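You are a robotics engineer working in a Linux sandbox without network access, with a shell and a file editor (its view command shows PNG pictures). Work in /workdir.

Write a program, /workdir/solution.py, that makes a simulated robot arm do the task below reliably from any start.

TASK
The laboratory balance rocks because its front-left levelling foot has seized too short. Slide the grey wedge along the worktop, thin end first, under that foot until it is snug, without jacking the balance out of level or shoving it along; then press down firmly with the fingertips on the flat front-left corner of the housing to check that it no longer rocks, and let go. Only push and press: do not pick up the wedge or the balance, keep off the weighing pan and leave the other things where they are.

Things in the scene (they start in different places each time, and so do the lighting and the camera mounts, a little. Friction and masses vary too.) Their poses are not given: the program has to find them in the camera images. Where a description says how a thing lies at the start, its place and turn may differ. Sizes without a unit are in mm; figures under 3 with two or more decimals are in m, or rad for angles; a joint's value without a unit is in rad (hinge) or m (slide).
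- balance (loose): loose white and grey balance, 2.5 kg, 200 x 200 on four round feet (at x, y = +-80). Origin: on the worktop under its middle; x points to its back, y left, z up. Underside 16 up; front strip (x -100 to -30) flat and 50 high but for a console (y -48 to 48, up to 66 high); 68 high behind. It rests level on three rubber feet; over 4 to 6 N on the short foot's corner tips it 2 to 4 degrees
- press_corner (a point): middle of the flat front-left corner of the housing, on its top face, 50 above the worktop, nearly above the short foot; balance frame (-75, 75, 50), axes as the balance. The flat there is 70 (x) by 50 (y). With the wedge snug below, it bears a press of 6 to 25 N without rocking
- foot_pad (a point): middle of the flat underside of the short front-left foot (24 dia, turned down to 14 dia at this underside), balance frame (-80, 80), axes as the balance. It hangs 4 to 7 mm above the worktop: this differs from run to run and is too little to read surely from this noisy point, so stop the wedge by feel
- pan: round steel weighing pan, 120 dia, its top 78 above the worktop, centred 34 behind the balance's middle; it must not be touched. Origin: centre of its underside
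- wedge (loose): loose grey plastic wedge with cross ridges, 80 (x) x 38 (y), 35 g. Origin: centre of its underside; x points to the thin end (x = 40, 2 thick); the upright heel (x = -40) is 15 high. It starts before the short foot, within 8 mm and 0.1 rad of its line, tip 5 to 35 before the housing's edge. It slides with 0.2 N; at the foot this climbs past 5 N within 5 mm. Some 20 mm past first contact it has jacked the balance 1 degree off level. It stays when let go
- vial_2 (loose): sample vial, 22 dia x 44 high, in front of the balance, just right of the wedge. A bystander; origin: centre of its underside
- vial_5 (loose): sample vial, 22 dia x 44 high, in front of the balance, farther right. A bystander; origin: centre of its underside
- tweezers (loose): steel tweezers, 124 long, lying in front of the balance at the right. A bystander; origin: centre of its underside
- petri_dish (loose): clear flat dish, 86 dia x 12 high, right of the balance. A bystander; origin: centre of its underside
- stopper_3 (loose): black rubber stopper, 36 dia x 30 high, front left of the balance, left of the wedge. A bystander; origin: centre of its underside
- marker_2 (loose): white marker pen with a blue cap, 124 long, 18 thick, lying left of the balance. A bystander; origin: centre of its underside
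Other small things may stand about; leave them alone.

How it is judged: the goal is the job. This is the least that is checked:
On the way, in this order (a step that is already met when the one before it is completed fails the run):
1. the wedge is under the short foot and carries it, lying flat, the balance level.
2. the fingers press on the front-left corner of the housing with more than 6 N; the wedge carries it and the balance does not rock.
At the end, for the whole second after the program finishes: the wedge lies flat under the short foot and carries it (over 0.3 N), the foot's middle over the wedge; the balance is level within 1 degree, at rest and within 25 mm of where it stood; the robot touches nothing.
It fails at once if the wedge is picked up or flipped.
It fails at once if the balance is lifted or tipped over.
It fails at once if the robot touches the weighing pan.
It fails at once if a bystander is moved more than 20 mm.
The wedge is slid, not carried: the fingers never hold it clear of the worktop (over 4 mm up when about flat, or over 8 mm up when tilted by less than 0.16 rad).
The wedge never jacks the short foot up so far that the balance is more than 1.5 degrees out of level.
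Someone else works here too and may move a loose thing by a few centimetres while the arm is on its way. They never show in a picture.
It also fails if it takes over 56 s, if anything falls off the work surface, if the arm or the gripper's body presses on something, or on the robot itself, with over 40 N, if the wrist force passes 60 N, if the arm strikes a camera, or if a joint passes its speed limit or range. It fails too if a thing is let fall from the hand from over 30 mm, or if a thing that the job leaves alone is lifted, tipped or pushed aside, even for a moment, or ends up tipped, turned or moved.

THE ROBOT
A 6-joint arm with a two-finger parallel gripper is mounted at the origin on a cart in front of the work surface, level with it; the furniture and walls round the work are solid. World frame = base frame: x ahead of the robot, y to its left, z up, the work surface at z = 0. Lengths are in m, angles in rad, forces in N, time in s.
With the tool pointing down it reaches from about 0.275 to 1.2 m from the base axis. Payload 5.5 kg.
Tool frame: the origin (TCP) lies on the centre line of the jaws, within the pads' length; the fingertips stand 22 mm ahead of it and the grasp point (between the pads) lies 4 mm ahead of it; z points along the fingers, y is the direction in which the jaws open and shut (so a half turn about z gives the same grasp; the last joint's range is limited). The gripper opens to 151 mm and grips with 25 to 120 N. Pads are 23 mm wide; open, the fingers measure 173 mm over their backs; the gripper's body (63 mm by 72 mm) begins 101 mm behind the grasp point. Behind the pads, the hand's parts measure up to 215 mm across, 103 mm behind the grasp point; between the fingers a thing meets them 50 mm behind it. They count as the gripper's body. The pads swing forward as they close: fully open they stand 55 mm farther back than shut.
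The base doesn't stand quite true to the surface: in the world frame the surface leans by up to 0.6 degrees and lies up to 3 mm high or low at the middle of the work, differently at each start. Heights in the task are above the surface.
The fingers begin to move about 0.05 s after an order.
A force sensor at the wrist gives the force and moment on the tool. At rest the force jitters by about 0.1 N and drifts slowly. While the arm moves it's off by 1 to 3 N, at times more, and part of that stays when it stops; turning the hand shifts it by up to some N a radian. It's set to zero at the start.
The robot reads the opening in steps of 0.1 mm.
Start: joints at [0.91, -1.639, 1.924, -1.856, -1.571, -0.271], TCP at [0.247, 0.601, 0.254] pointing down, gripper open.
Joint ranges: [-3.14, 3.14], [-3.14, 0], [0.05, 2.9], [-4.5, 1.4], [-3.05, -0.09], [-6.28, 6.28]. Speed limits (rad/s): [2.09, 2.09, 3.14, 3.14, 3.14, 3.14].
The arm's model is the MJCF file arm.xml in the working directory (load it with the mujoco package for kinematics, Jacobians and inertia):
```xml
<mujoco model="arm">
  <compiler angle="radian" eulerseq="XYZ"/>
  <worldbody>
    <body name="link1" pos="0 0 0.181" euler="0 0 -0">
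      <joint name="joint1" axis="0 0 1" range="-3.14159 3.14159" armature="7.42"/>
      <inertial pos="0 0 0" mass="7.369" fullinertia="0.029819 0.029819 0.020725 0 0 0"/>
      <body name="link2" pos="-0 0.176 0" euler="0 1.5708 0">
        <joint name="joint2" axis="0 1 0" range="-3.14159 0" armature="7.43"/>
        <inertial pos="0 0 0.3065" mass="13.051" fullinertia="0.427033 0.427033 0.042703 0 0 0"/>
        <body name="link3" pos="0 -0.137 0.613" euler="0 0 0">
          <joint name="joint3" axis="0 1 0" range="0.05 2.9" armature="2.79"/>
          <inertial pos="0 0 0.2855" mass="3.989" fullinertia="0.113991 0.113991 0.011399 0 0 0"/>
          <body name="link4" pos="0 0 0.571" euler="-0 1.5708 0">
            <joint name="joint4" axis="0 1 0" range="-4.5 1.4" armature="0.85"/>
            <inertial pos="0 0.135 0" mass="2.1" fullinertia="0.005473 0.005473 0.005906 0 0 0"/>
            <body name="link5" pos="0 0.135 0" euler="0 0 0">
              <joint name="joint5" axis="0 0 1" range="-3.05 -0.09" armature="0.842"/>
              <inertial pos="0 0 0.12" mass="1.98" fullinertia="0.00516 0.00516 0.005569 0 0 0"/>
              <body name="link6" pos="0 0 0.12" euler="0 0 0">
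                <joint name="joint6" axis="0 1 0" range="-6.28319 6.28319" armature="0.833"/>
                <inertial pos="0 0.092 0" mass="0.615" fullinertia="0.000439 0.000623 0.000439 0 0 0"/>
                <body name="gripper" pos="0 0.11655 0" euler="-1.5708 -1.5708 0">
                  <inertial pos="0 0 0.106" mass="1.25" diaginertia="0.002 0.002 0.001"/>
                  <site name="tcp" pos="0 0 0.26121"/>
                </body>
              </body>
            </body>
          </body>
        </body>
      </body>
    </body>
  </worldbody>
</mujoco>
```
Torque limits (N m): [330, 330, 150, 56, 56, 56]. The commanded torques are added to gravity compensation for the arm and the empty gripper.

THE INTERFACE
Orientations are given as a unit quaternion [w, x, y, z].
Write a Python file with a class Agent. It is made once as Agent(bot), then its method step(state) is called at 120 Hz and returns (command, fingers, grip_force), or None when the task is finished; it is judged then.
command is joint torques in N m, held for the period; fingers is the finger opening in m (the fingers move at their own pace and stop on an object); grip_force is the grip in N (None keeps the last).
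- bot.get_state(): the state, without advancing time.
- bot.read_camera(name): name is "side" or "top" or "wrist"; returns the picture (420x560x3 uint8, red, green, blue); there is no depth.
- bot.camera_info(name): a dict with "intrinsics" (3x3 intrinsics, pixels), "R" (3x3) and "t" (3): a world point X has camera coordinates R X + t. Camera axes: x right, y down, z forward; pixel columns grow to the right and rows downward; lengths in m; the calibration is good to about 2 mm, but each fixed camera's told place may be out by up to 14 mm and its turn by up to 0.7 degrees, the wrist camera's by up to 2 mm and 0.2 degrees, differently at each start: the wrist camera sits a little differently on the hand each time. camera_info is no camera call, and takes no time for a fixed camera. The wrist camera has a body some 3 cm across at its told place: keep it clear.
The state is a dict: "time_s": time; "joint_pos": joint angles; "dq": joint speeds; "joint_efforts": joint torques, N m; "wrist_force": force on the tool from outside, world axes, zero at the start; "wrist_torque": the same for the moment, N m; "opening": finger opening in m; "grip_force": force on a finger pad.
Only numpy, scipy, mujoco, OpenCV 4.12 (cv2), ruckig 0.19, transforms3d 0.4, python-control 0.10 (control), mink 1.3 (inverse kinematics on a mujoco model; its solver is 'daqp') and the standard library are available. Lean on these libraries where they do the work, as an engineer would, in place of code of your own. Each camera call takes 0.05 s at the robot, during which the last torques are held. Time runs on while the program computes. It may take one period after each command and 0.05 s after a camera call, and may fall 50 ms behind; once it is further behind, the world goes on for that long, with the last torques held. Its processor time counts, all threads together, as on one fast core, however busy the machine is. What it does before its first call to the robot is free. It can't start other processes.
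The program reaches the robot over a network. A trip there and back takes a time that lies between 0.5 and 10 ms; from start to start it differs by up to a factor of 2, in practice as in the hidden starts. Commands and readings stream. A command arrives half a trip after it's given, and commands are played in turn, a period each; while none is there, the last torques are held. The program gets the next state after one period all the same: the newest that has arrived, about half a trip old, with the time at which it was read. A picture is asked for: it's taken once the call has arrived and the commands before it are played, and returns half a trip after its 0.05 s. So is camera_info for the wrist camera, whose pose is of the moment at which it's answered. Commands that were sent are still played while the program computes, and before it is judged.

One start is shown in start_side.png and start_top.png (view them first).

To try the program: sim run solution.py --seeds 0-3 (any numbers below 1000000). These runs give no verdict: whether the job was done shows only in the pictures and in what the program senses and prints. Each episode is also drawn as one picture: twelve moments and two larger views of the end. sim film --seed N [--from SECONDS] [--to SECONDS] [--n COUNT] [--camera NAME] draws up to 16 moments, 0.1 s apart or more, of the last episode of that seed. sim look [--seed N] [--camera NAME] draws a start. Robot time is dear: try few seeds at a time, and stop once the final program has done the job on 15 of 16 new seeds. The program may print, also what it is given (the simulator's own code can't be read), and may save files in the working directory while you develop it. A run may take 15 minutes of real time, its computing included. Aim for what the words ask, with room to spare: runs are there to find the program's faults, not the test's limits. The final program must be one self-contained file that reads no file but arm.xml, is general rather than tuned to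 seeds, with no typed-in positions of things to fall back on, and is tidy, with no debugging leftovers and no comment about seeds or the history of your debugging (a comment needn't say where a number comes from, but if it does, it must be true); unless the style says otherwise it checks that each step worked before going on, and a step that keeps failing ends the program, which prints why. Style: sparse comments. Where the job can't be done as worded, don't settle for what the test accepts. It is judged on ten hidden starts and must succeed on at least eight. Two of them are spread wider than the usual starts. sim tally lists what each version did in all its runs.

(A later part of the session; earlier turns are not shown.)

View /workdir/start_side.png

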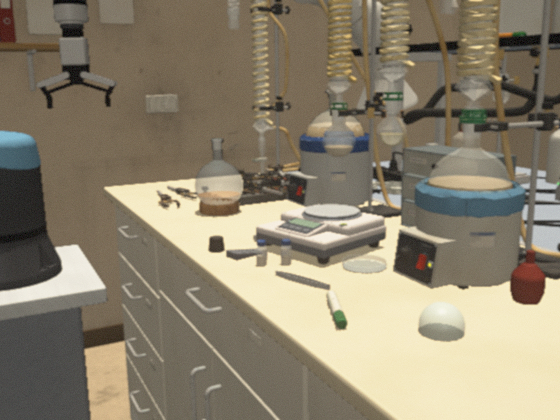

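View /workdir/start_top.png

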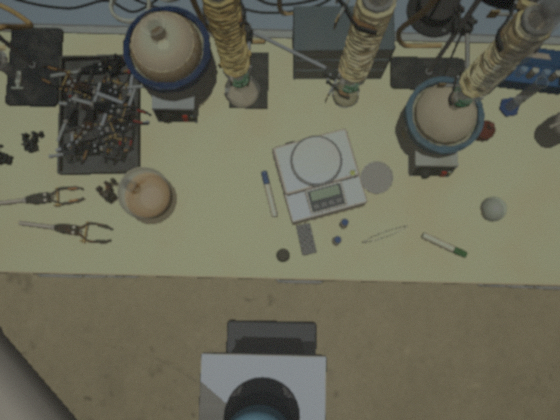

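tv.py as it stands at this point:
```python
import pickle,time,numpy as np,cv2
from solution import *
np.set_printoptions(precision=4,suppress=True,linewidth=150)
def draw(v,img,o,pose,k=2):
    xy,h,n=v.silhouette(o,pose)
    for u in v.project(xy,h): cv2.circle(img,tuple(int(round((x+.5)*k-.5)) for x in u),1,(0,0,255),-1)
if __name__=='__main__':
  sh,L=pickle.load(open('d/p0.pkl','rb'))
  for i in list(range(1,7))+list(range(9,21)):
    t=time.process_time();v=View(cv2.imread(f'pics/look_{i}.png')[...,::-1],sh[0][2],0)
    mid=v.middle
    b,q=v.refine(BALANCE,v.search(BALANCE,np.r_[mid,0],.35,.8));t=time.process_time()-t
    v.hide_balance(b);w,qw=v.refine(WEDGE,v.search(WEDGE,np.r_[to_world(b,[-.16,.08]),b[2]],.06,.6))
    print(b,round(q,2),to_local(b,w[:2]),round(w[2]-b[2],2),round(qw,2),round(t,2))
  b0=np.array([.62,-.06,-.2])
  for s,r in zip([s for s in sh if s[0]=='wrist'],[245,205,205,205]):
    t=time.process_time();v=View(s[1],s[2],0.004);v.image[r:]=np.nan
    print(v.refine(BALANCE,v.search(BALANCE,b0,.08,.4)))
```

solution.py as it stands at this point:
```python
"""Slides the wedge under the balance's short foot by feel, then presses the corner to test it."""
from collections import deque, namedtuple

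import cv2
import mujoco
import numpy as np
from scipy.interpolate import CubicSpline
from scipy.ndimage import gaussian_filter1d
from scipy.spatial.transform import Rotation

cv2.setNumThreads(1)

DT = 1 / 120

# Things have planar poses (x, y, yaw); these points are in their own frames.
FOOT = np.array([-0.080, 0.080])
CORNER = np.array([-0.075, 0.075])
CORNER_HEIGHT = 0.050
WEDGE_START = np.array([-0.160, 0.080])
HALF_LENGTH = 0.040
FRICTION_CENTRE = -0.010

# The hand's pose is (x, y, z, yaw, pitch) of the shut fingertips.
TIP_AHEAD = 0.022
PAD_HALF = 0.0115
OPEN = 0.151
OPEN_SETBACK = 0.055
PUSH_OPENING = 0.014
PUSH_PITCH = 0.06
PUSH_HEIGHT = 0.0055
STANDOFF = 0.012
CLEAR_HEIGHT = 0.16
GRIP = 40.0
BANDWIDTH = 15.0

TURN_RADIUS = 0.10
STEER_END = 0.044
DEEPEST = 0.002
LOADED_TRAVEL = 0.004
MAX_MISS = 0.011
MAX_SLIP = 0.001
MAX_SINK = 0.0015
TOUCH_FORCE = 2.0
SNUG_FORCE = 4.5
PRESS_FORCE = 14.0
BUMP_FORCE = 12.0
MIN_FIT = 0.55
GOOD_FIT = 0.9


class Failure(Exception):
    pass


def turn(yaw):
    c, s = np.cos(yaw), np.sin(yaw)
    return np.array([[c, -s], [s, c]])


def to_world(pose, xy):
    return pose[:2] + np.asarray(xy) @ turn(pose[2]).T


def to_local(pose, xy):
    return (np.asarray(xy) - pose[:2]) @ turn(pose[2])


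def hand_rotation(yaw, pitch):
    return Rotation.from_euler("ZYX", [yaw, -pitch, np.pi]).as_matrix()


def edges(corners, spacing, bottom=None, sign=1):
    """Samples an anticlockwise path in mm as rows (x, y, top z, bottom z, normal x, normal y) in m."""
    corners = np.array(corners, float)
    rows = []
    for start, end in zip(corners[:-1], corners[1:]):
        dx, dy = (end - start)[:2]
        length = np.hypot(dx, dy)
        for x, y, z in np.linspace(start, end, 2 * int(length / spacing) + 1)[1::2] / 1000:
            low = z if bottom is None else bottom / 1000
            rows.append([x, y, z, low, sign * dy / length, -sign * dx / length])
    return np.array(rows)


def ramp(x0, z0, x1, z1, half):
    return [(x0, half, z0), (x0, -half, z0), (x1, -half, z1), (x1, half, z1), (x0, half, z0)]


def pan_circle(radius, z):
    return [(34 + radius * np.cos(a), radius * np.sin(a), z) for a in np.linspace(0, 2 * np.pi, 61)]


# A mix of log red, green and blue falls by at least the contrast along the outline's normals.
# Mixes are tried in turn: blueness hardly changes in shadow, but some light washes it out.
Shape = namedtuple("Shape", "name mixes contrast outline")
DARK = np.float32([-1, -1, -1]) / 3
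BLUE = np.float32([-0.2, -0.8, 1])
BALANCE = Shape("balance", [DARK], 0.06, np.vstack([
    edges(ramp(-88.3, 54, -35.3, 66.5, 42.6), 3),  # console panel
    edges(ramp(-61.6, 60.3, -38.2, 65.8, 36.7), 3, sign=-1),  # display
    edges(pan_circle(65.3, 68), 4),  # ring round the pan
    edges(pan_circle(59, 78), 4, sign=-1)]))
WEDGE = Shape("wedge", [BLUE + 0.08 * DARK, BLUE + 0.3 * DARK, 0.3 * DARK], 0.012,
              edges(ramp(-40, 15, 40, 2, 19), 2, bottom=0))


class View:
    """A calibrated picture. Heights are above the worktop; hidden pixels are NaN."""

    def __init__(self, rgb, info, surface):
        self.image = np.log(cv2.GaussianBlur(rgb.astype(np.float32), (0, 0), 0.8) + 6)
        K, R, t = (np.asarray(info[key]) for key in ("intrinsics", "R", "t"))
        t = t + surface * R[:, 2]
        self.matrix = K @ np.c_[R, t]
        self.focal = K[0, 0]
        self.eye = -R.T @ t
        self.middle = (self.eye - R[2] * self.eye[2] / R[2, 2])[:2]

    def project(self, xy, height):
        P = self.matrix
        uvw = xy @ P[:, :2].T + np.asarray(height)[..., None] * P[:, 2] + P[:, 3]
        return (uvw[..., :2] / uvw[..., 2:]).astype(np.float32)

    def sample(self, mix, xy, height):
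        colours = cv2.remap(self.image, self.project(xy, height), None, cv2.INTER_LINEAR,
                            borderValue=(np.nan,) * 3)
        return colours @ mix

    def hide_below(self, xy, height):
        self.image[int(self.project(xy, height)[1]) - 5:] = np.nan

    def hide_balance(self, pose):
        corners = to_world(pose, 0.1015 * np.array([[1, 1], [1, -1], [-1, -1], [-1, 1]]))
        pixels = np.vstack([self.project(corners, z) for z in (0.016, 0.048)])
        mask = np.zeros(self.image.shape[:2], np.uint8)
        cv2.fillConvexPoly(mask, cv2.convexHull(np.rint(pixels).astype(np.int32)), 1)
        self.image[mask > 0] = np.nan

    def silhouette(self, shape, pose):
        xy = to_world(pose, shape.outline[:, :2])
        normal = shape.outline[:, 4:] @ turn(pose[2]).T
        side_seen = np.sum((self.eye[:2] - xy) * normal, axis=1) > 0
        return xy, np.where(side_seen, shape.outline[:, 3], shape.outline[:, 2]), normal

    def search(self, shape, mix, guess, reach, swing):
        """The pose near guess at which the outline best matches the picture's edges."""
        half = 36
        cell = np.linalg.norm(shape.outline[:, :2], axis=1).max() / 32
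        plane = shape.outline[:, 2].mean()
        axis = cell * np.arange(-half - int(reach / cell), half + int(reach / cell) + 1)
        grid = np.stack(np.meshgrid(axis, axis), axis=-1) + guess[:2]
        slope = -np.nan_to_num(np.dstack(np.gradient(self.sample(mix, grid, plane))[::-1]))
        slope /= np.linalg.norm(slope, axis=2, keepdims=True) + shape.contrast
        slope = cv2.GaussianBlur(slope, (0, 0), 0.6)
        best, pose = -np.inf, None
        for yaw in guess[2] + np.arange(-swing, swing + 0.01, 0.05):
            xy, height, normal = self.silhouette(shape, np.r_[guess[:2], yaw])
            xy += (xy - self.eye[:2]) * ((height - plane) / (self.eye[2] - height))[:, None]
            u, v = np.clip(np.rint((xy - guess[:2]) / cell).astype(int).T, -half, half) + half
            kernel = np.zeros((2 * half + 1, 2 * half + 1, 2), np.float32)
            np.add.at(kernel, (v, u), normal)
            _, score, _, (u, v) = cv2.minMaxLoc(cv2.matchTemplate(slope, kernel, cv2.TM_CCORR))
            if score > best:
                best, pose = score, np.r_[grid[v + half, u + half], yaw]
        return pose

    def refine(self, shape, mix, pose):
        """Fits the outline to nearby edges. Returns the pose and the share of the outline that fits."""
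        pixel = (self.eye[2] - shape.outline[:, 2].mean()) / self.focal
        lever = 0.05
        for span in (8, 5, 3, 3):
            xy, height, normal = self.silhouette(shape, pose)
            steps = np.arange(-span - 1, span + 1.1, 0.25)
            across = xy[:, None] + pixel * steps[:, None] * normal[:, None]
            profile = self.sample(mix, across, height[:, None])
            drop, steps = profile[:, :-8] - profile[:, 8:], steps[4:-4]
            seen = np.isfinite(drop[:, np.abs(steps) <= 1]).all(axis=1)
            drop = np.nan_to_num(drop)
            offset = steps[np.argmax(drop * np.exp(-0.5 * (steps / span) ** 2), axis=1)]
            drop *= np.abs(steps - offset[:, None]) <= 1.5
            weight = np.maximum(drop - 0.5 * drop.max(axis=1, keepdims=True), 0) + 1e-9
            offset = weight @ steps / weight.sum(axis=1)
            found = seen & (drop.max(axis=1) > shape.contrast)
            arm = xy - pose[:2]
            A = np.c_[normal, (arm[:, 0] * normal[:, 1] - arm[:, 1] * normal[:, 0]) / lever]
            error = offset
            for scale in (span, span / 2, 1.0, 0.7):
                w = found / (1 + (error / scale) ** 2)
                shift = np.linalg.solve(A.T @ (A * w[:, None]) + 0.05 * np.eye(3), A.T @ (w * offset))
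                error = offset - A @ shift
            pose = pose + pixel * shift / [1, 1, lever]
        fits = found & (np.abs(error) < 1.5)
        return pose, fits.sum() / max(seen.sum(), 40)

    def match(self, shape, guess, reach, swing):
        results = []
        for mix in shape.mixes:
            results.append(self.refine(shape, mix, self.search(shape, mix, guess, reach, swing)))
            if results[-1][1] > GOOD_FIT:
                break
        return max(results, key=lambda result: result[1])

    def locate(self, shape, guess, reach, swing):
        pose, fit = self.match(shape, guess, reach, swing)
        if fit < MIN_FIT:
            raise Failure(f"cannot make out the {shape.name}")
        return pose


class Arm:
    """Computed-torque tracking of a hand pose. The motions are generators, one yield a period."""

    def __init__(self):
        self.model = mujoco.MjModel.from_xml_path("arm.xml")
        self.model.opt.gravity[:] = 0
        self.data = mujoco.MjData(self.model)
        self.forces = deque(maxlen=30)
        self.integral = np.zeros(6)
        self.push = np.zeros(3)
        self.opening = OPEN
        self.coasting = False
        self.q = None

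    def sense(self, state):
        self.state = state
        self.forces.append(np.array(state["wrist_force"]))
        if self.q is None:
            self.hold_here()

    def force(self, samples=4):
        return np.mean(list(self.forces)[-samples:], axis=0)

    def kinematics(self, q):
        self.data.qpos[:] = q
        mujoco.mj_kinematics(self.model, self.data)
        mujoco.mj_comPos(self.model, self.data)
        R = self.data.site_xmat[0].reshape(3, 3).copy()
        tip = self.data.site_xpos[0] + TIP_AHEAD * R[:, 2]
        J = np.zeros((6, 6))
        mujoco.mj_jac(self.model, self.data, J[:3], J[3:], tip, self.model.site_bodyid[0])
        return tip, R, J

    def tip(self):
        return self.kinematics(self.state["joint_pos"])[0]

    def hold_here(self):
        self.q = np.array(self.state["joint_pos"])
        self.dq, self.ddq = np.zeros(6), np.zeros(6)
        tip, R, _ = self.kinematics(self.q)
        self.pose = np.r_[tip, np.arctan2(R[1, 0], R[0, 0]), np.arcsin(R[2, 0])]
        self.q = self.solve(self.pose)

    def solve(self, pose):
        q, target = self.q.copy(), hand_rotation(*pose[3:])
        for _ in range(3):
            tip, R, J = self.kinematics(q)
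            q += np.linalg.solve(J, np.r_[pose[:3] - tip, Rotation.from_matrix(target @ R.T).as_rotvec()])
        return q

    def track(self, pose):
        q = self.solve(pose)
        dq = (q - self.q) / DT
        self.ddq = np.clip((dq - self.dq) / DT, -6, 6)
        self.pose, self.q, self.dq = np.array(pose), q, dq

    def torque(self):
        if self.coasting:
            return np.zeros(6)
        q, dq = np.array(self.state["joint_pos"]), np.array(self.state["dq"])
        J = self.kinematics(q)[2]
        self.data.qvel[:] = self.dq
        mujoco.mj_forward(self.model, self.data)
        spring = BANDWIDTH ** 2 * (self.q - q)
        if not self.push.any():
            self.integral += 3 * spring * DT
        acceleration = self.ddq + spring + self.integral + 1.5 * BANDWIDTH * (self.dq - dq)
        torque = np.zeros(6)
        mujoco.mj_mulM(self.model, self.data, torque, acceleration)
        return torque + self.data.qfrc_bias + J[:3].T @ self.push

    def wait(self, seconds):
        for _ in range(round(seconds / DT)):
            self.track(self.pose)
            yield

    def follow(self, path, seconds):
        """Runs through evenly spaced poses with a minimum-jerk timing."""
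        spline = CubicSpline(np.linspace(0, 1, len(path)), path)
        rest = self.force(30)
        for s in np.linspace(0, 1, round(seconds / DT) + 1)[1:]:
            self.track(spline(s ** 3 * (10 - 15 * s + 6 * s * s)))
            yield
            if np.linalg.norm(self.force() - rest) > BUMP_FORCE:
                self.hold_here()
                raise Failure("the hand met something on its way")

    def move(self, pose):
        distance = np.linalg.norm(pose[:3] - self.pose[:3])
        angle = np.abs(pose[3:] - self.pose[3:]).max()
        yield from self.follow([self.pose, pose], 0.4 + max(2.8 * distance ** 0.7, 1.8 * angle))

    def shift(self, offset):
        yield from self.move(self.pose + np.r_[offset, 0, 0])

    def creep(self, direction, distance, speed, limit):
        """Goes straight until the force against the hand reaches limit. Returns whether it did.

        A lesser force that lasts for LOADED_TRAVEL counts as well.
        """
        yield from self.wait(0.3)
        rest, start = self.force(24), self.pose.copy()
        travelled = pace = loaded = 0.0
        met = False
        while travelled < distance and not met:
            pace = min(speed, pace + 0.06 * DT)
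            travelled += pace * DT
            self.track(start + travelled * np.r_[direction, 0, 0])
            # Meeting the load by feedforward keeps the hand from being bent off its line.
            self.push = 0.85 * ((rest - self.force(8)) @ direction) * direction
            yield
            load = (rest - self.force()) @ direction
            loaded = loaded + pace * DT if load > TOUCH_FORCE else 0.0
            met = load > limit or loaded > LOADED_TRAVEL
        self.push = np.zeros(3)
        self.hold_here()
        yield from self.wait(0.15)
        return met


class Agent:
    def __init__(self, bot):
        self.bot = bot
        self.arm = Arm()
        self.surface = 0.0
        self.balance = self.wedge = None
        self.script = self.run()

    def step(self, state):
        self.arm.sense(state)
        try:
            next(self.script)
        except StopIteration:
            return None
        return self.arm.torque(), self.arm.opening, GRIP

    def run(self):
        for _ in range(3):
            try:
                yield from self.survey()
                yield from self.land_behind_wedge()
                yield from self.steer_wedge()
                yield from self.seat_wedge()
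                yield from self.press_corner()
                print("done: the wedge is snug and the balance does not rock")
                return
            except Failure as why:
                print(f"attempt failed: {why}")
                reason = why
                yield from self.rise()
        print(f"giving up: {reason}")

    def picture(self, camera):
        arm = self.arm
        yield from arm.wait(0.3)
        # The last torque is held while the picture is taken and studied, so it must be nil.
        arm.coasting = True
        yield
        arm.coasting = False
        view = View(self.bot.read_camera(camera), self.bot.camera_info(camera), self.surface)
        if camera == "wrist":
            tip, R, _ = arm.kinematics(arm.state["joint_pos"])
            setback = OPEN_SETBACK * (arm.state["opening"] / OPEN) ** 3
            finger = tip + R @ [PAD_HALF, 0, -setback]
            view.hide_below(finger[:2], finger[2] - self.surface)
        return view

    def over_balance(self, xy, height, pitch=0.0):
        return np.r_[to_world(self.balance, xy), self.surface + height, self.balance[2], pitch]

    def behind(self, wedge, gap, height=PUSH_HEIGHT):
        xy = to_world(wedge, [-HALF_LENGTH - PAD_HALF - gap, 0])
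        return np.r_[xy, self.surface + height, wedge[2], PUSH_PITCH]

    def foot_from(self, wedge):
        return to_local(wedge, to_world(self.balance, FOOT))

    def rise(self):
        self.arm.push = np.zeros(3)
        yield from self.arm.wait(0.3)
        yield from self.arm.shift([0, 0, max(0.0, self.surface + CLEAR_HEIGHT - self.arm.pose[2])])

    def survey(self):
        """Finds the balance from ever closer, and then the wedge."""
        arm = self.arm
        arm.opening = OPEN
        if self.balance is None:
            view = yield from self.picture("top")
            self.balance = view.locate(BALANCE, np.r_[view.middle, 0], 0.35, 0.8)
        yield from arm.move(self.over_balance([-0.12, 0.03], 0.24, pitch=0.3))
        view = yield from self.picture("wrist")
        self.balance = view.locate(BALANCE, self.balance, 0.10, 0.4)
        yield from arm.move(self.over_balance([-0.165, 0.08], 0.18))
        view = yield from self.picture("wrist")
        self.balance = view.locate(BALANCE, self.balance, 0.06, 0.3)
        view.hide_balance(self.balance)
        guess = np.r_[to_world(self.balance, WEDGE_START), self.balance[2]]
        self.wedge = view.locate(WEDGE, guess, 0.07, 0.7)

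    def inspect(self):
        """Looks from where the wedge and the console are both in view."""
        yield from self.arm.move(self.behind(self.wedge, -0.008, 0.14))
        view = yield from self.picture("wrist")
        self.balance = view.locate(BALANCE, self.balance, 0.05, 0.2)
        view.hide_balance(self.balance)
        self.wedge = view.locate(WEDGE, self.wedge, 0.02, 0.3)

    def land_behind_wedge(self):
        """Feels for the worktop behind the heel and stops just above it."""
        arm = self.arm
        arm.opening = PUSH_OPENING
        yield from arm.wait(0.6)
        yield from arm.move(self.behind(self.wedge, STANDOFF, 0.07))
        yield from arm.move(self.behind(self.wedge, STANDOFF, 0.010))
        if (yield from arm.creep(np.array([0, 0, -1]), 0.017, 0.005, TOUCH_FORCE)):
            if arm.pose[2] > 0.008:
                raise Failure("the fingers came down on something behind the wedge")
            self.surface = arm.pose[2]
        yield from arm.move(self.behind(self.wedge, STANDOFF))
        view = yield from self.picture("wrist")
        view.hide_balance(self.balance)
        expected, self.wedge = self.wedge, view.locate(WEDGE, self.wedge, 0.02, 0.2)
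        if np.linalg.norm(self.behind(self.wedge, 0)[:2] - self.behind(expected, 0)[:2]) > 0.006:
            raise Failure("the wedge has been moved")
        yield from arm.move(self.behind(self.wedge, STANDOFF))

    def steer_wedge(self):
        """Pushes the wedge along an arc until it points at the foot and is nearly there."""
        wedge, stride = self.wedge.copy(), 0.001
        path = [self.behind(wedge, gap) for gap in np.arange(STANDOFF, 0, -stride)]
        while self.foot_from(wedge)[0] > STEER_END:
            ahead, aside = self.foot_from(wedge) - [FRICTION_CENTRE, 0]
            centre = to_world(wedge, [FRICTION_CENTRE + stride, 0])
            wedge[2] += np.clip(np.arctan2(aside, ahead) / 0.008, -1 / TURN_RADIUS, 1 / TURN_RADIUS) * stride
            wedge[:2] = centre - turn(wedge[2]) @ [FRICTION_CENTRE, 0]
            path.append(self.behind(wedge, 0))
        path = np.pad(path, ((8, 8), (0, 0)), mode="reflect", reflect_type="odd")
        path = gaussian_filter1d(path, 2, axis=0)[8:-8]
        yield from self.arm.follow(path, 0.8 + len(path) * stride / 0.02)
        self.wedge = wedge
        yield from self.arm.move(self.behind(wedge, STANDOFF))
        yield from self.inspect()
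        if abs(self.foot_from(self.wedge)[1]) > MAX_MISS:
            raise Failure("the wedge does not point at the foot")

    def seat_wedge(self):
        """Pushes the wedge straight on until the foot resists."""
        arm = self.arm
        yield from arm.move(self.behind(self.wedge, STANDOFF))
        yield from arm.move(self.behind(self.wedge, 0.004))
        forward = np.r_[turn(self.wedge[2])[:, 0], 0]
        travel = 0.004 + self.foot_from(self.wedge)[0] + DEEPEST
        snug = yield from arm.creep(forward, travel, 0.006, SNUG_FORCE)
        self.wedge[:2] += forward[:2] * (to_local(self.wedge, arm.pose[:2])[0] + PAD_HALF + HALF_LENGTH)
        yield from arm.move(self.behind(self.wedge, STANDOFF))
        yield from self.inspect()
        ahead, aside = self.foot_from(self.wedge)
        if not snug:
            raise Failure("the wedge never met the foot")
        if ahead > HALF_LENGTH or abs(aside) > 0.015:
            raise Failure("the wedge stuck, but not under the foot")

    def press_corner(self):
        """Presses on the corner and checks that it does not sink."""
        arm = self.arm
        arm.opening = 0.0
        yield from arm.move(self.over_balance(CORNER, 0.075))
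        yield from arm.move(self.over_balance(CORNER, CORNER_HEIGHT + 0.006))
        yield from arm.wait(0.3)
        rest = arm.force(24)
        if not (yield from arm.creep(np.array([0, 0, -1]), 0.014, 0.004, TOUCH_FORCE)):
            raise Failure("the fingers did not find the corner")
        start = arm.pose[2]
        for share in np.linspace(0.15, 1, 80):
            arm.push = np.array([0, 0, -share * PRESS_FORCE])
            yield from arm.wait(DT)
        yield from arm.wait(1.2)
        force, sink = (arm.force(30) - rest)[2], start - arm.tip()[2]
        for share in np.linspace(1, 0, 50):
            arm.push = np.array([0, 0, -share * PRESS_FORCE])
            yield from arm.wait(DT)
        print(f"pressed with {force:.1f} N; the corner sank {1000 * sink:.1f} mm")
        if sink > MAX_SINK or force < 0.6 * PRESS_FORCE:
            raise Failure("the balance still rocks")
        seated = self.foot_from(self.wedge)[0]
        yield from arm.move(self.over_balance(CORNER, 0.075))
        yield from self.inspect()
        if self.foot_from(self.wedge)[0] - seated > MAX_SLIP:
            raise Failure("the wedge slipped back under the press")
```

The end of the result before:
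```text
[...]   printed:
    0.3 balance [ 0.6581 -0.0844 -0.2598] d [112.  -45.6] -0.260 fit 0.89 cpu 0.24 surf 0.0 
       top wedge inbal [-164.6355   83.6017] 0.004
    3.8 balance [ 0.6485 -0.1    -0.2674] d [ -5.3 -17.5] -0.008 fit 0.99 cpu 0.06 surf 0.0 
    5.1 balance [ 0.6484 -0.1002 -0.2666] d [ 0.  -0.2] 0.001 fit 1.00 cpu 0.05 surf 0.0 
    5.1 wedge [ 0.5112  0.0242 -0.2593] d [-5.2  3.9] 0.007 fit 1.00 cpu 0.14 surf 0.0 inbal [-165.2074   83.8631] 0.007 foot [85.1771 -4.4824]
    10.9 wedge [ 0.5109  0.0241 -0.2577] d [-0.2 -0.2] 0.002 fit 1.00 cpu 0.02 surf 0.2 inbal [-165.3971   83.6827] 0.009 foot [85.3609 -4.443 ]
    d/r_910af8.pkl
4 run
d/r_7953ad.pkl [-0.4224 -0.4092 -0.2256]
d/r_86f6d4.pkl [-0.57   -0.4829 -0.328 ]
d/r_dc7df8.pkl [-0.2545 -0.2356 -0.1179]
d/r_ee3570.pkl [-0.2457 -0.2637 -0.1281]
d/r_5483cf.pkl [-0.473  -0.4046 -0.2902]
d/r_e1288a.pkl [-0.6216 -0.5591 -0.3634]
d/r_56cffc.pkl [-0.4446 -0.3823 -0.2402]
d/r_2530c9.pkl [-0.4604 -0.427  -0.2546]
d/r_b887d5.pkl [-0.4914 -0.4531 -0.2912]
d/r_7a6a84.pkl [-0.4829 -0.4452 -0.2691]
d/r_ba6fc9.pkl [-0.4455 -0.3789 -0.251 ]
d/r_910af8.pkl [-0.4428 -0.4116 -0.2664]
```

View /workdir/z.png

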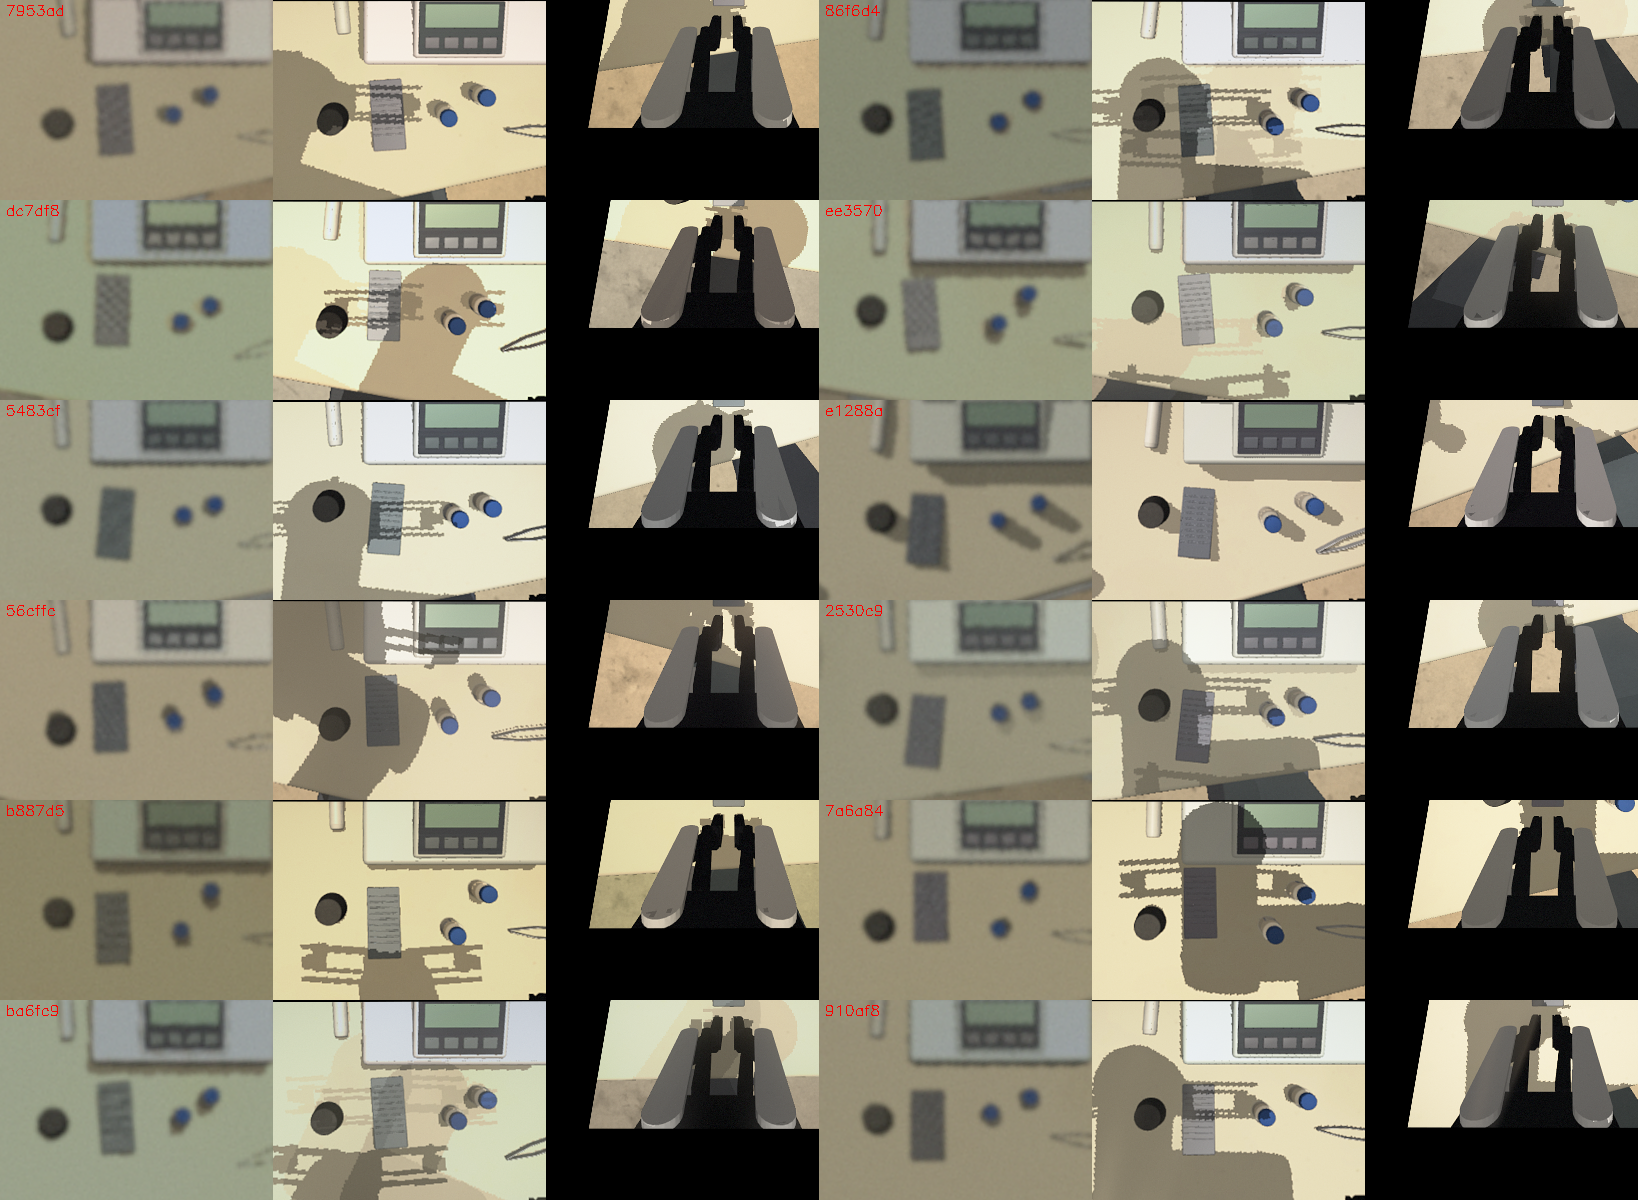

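```bash
cd /workdir; python - <<'E'
s=open('solution.py').read()
s=s.replace('''def pan_circle(radius, z):
    return [(34 + radius * np.cos(a), radius * np.sin(a), z) for a in np.linspace(0, 2 * np.pi, 61)]''','''def circle(x, radius, z):
    return [(x + radius * np.cos(a), radius * np.sin(a), z) for a in np.linspace(0, 2 * np.pi, 61)]''')
s=s.replace("pan_circle(","circle(34, ")
s=s.replace('''2, bottom=0))
''','''2, bottom=0))
STOPPER = Shape("stopper", [DARK], 0.3, edges(circle(0, 16, 30), 1, bottom=0))
VIAL_CAP = Shape("vial", [BLUE], 0.3, edges(circle(0, 11, 44), 1))
''')
s=s.replace("def follow(self, path, seconds):","def follow(self, path, seconds, limit):").replace("> BUMP_FORCE:","> limit:")
s=s.replace("def move(self, pose):","def move(self, pose, limit=BUMP_FORCE):").replace("1.8 * angle))","1.8 * angle), limit)")
s=s.replace('''    def shift(self, offset):
        yield from self.move(self.pose + np.r_[offset, 0, 0])
''','''    def bear_down(self, force):
        for self.push in np.linspace(self.push, [0, 0, -force], 70):
            yield from self.wait(DT)
''')
a=s.index("class Agent")
s=s[:a]+'''class Agent:
    def __init__(self, bot):
        self.bot = bot
        self.arm = Arm()
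        self.surface = 0.0
        self.surface_felt = False
        self.balance = self.wedge = None
        self.neighbours = []
        self.script = self.run()

    def step(self, state):
        self.arm.sense(state)
        try:
            next(self.script)
        except StopIteration:
            return None
        return self.arm.torque(), self.arm.opening, GRIP

    def run(self):
        for _ in range(ATTEMPTS):
            try:
                yield from self.survey()
                yield from self.line_up_wedge()
                yield from self.land_behind_wedge()
                yield from self.steer_wedge()
                yield from self.seat_wedge()
                yield from self.press_corner()
                print("done: the wedge is snug and the balance does not rock")
                return
            except Failure as failure:
                reason = str(failure)
            print(f"attempt failed: {reason}")
            yield from self.rise()
            if self.arm.state["time_s"] > LAST_RETRY:
                break
        print(f"giving up: {reason}")

    def picture(self, camera):
        arm = self.arm
        yield from arm.wait(0.3)
        # The last torque is held while the picture is taken and studied, so it must be nil.
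        arm.coasting = True
        yield
        arm.coasting = False
        view = View(self.bot.read_camera(camera), self.bot.camera_info(camera), self.surface)
        if camera == "wrist":
            tip, R, _ = arm.kinematics(arm.state["joint_pos"])
            setback = OPEN_SETBACK * (arm.state["opening"] / OPEN) ** 3
            finger = tip + R @ [PAD_HALF, 0, -setback]
            view.hide_below(finger[:2], finger[2] - self.surface)
        return view

    def over(self, thing, xy, height, pitch=0.0):
        return np.r_[to_world(thing, xy), self.surface + height, thing[2], pitch]

    def behind(self, wedge, gap, height=PUSH_HEIGHT):
        return self.over(wedge, [-HALF_LENGTH - PAD_HALF - gap, 0], height, PUSH_PITCH)

    def beside_balance(self, xy):
        return np.r_[to_world(self.balance, xy), self.balance[2]]

    def foot_from(self, wedge):
        return to_local(wedge, to_world(self.balance, FOOT))

    def rise(self):
        self.arm.push = np.zeros(3)
        pose = self.arm.pose.copy()
        pose[2] = max(pose[2], self.surface + CLEAR_HEIGHT)
        yield from self.arm.move(pose, limit=np.inf)

    def survey(self):
        """Finds the balance from ever closer, and then the wedge and its neighbours."""
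        arm = self.arm
        arm.opening = OPEN
        if self.balance is None:
            view = yield from self.picture("top")
            self.balance = view.locate(BALANCE, np.r_[view.middle, 0], 0.35, 0.8)
        yield from arm.move(self.over(self.balance, [-0.10, 0.03], 0.26, pitch=0.2))
        view = yield from self.picture("wrist")
        self.balance = view.locate(BALANCE, self.balance, 0.10, 0.4)
        yield from arm.move(self.over(self.balance, [-0.165, LANE[1]], 0.18))
        view = yield from self.picture("wrist")
        self.balance = view.locate(BALANCE, self.balance, 0.06, 0.3)
        view.hide_balance(self.balance)
        self.wedge = view.locate(WEDGE, self.beside_balance(LANE), 0.07, 0.7)
        self.neighbours = [
            (view.search(shape, shape.mixes[0], self.beside_balance(LANE + [0, side]), 0.05, 0)[:2], radius)
            for shape, side, radius in ((STOPPER, 0.06, 0.018), (VIAL_CAP, -0.04, 0.011))]
        arm.opening = PUSH_OPENING
        yield from arm.wait(0.6)

    def inspect(self):
        """Looks from where the wedge and the console are both in view."""
        yield from self.arm.move(self.behind(self.wedge, -0.008, 0.14))
        view = yield from self.picture("wrist")
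        self.balance = view.locate(BALANCE, self.balance, 0.05, 0.2)
        view.hide_balance(self.balance)
        self.wedge = view.locate(WEDGE, self.wedge, 0.012, 0.3)

    def plan_arc(self, wedge):
        """The wedge's poses, a stride apart, as it is turned towards the foot and brought near it."""
        arc = [wedge]
        while self.foot_from(wedge)[0] > STEER_END:
            ahead, aside = self.foot_from(wedge) - [FRICTION_CENTRE, 0]
            bend = np.clip(np.arctan2(aside, ahead) / (8 * STRIDE), -1 / TURN_RADIUS, 1 / TURN_RADIUS)
            yaw = wedge[2] + bend * STRIDE
            centre = to_world(wedge, [FRICTION_CENTRE + STRIDE, 0])
            wedge = np.r_[centre - turn(yaw) @ [FRICTION_CENTRE, 0], yaw]
            arc.append(wedge)
        return arc

    def room_to_spare(self, wedge):
        """The least margin of a push from this pose, in its aim and towards the neighbours."""
        arc = self.plan_arc(wedge)
        margins = [MAX_MISS - abs(self.foot_from(arc[-1])[1])]
        for pose in arc:
            for centre, radius in self.neighbours:
                x, y = to_local(pose, centre)
                along = max(x - HALF_LENGTH, -x - HALF_LENGTH - 2 * PAD_HALF - STANDOFF, 0)
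                margins.append(np.hypot(along, max(abs(y) - HALF_WIDTH, 0)) - radius)
        return min(margins)

    def line_up_wedge(self):
        """If the wedge lies too far off to be steered, slides it towards its lane under the fingertips."""
        arm = self.arm
        x = to_local(self.balance, self.wedge[:2])[0]
        lane = np.r_[to_world(self.balance, [min(x, LANE[0]), LANE[1]]), self.wedge[2]]
        target = max(np.linspace(self.wedge, lane, 4), key=lambda pose: min(self.room_to_spare(pose), 0.005))
        if np.linalg.norm(target - self.wedge) < 0.003:
            return
        if x > -0.112:
            raise Failure("the wedge is off its line and too far under the balance to be drawn back")
        yield from arm.move(self.over(self.wedge, DRAG_POINT, 0.07))
        yield from arm.move(self.over(self.wedge, DRAG_POINT, 0.022))
        if not (yield from arm.creep(DOWN, 0.015, 0.006, TOUCH_FORCE)):
            raise Failure("the fingers did not find the top of the wedge")
        yield from arm.bear_down(DRAG_FORCE)
        yield from arm.follow([arm.pose, arm.pose + np.r_[target - self.wedge, 0, 0]], 1.8, BUMP_FORCE)
        yield from arm.bear_down(0.0)
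        self.wedge = target
        yield from arm.move(self.over(self.wedge, DRAG_POINT, 0.07))

    def land_behind_wedge(self):
        """Feels for the worktop behind the heel, stops just above it and checks the wedge's place."""
        arm = self.arm
        yield from arm.move(self.behind(self.wedge, STANDOFF, 0.07))
        if not self.surface_felt:
            yield from arm.move(self.behind(self.wedge, STANDOFF, 0.010))
            touched = yield from arm.creep(DOWN, 0.017, 0.005, TOUCH_FORCE)
            if arm.pose[2] > 0.008:
                raise Failure("the fingers came down on something behind the wedge")
            # Beyond the worktop's edge there is nothing to feel; then err on the high side.
            self.surface = arm.pose[2] if touched else 0.002
            self.surface_felt = True
        yield from arm.move(self.behind(self.wedge, STANDOFF))
        view = yield from self.picture("wrist")
        view.hide_balance(self.balance)
        self.wedge = view.locate(WEDGE, self.wedge, 0.015, 0.2)
        pose = self.behind(self.wedge, STANDOFF)
        if np.linalg.norm(pose[:2] - arm.pose[:2]) > 0.008:
            raise Failure("the wedge has been moved")
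        yield from arm.move(pose)

    def steer_wedge(self):
        arc = self.plan_arc(self.wedge)
        if len(arc) > 1:
            path = [self.behind(self.wedge, gap) for gap in np.arange(STANDOFF, 0, -STRIDE)]
            path += [self.behind(wedge, 0) for wedge in arc[1:]]
            path = np.pad(path, ((8, 8), (0, 0)), mode="reflect", reflect_type="odd")
            path = gaussian_filter1d(path, 2, axis=0)[8:-8]
            yield from self.arm.follow(path, 0.8 + len(path) * STRIDE / 0.02, SNUG_FORCE)
            self.wedge = arc[-1]
            yield from self.arm.move(self.behind(self.wedge, STANDOFF))
            yield from self.inspect()
            yield from self.arm.move(self.behind(self.wedge, STANDOFF))
        if abs(self.foot_from(self.wedge)[1]) > MAX_MISS:
            raise Failure("the wedge does not point at the foot")

    def seat_wedge(self):
        """Pushes the wedge straight on until the foot resists."""
        arm = self.arm
        gap = 0.005
        yield from arm.move(self.behind(self.wedge, gap))
        forward = np.r_[turn(self.wedge[2])[:, 0], 0]
        snug = yield from arm.creep(forward, gap + self.foot_from(self.wedge)[0], 0.006, SNUG_FORCE)
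        self.wedge[:2] = to_world(np.r_[arm.pose[:2], self.wedge[2]], [PAD_HALF + HALF_LENGTH, 0])
        yield from arm.move(self.behind(self.wedge, STANDOFF))
        if not snug:
            raise Failure("the wedge never met the foot")
        yield from self.inspect()
        ahead, aside = self.foot_from(self.wedge)
        if ahead > HALF_LENGTH or abs(aside) > HALF_WIDTH - 0.004:
            raise Failure("the wedge stuck, but not under the foot")

    def press_corner(self):
        """Presses on the corner and checks that it does not sink and that the wedge stays."""
        arm = self.arm
        arm.opening = 0.0
        hover = self.over(self.balance, CORNER, CORNER_HEIGHT + 0.025)
        yield from arm.move(hover)
        yield from arm.move(self.over(self.balance, CORNER, CORNER_HEIGHT + 0.006))
        yield from arm.wait(0.3)
        rest = arm.force(24)
        if not (yield from arm.creep(DOWN, 0.014, 0.004, TOUCH_FORCE)):
            raise Failure("the fingers did not find the corner")
        start = arm.pose[2]
        yield from arm.bear_down(PRESS_FORCE)
        yield from arm.wait(1.4)
        force, sink = (arm.force(30) - rest)[2], start - arm.tip()[2]
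        yield from arm.bear_down(0.0)
        print(f"pressed with {force:.1f} N; the corner sank {1000 * sink:.1f} mm")
        if sink > MAX_SINK or force < 0.6 * PRESS_FORCE:
            raise Failure("the balance still rocks")
        seated = self.foot_from(self.wedge)[0]
        yield from arm.move(hover)
        yield from self.inspect()
        if self.foot_from(self.wedge)[0] - seated > MAX_SLIP:
            raise Failure("the wedge slipped back under the press")
'''
a=s.index("DT = ");b=s.index("class Failure")
s=s[:a]+'''DT = 1 / 120
DOWN = np.array([0.0, 0.0, -1.0])

# Things have planar poses (x, y, yaw). In the balance's frame:
FOOT = np.array([-0.080, 0.080])
CORNER = np.array([-0.075, 0.075])
CORNER_HEIGHT = 0.050
LANE = np.array([-0.160, 0.080])  # a good place for the wedge's centre before the push

# In the wedge's frame:
HALF_LENGTH = 0.040
HALF_WIDTH = 0.019
FRICTION_CENTRE = -0.010
DRAG_POINT = np.array([-0.018, 0.0])
STEER_END = 0.044  # steering ends with the foot's middle this far ahead

# The hand's pose is (x, y, z, yaw, pitch) of the shut fingertips.
TIP_AHEAD = 0.022
PAD_HALF = 0.0115
OPEN = 0.151
OPEN_SETBACK = 0.055
PUSH_OPENING = 0.014  # two contacts on the heel let the hand steer the wedge
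PUSH_PITCH = 0.06
PUSH_HEIGHT = 0.0055
STANDOFF = 0.012
CLEAR_HEIGHT = 0.16
STRIDE = 0.001
TURN_RADIUS = 0.10
BANDWIDTH = 15.0

GRIP = 40.0
TOUCH_FORCE = 2.0
SNUG_FORCE = 4.5
DRAG_FORCE = 5.0
PRESS_FORCE = 14.0
BUMP_FORCE = 12.0
LOADED_TRAVEL = 0.004

MAX_MISS = 0.011
MAX_SINK = 0.0015
MAX_SLIP = 0.0015
MIN_FIT = 0.55
GOOD_FIT = 0.9
ATTEMPTS = 3
LAST_RETRY = 33.0


'''+s[b:]
s=s.replace('''        for self.push in np.linspace(self.push, [0, 0, -force], 70):
''','''        for push in np.linspace(self.push, force * DOWN, 70):
            self.push = push
''')
open('solution.py','w').write(s)
E
cat > off.py <<'E'
import glob,itertools
from tv import *
# joint margins over wide starts
worst=[]
for x,y,yaw in itertools.product([.53,.62,.75],[-.25,-.05,.13],[-.5,0,.5]):
    A=Agent(None);a=A.arm;a.sense(dict(joint_pos=np.array([0.91,-1.639,1.924,-1.856,-1.571,-0.271]),wrist_force=np.zeros(3)));b=np.array([x,y,yaw]);w=np.r_[to_world(b,[-.175,.08]),yaw]
    Q=[];V=[];W=[]
    for p in [A.over(b,[-.1,.03],.26,.2),A.over(b,[-.165,.08],.18),A.behind(w,.012,.07),A.behind(w,.012),A.over(b,CORNER,.05)]:
        for _ in a.move(p): Q.append(a.q);V.append(abs(a.dq)/[2.09,2.09,3.14,3.14,3.14,3.14])
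    Q=np.array(Q);worst.append(np.r_[np.max(V),Q.min(0),Q.max(0)])
worst=np.array(worst);print(worst[:,0].round(2));print(worst[:,1:7].min(0),worst[:,7:].max(0))
out=[]
for f in sorted(glob.glob('d/r_*')):
    s=pickle.load(open(f,'rb'))[0][2];v=View(s['im'],s['info'],0);v.image[s['nan']:]=np.nan
    A=Agent(None);A.balance=s['fits'][0][4];w=s['fits'][1][4];v.hide_balance(A.balance);t=time.process_time()
    A.neighbours=[(v.search(sh,sh.mixes[0],A.beside_balance(LANE+[0,sd]),.05,0)[:2],r) for sh,sd,r in ((STOPPER,.06,.018),(VIAL_CAP,-.04,.011))]
    print(f,[to_local(A.balance,c).round(3) for c,r in A.neighbours],round(A.room_to_spare(w)*1e3,1),round(time.process_time()-t,2))
    im=s['im'][60:240,120:420,::-1].copy();im=s['im'][...,::-1].copy()
    for (c,r),o in zip(A.neighbours,(STOPPER,VIAL_CAP)): draw(v,im,o,np.r_[c,0],1)
    out.append(im[60:240,120:420])
cv2.imwrite('z.png',np.vstack([np.hstack(out[i:i+5]) for i in range(0,20,5)]))
E
python off.py
```

View /workdir/z.png

```text
[0.6  0.86 0.92 0.37 0.64 0.76 0.21 0.36 0.56 0.53 0.72 0.78 0.35 0.57 0.65 0.22 0.36 0.5  0.48 0.61 0.65 0.34 0.5  0.55 0.23 0.37 0.45]
[-1.3109 -2.4594  1.897  -2.3984 -1.6943 -1.8113] [ 0.9098 -1.3276  2.7504 -1.5868 -1.3708  0.8869]
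d/r_030c11.pkl [array([-0.153,  0.14 ]), array([-0.175,  0.01 ])] 11.0 0.09
d/r_1efb2b.pkl [array([-0.159,  0.138]), array([-0.165,  0.012])] 10.9 0.08
d/r_234988.pkl [array([-0.155,  0.138]), array([-0.173,  0.007])] 11.0 0.08
d/r_2530c9.pkl [array([-0.147,  0.133]), array([-0.157,  0.003])] 10.7 0.07
d/r_5483cf.pkl [array([-0.148,  0.14 ]), array([-0.156, -0.004])] 10.9 0.08
d/r_549c50.pkl [array([-0.162,  0.146]), array([-0.157,  0.006])] 10.6 0.07
d/r_56cffc.pkl [array([-0.168,  0.135]), array([-0.162,  0.007])] 10.9 0.08
d/r_722f1f.pkl [array([-0.148,  0.138]), array([-0.163,  0.009])] 11.0 0.07
d/r_7953ad.pkl [array([-0.162,  0.136]), array([-0.155,  0.008])] 11.0 0.08
d/r_7a6a84.pkl [array([-0.167,  0.138]), array([-0.173, -0.   ])] 10.8 0.07
d/r_84f02b.pkl [array([-0.151,  0.137]), array([-0.158,  0.012])] 10.9 0.07
d/r_86f6d4.pkl [array([-0.158,  0.139]), array([-0.167,  0.004])] 10.9 0.07
d/r_910af8.pkl [array([-0.157,  0.138]), array([-0.157,  0.013])] 11.0 0.08
d/r_b887d5.pkl [array([-0.151,  0.138]), array([-0.177,  0.002])] 11.0 0.08
d/r_ba6fc9.pkl [array([-0.162,  0.143]), array([-0.161,  0.002])] 11.0 0.07
d/r_dc7df8.pkl [array([-0.166,  0.137]), array([-0.163, -0.001])] 10.9 0.07
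d/r_de2d46.pkl [array([-0.158,  0.135]), array([-0.173, -0.004])] 11.0 0.07
d/r_e1288a.pkl [array([-0.155,  0.134]), array([-0.161,  0.003])] 11.0 0.07
d/r_ee3570.pkl [array([-0.149,  0.141]), array([-0.168,  0.005])] 10.6 0.07
d/r_f86950.pkl [array([-0.149,  0.135]), array([-0.156,  0.009])] 11.0 0.08
```

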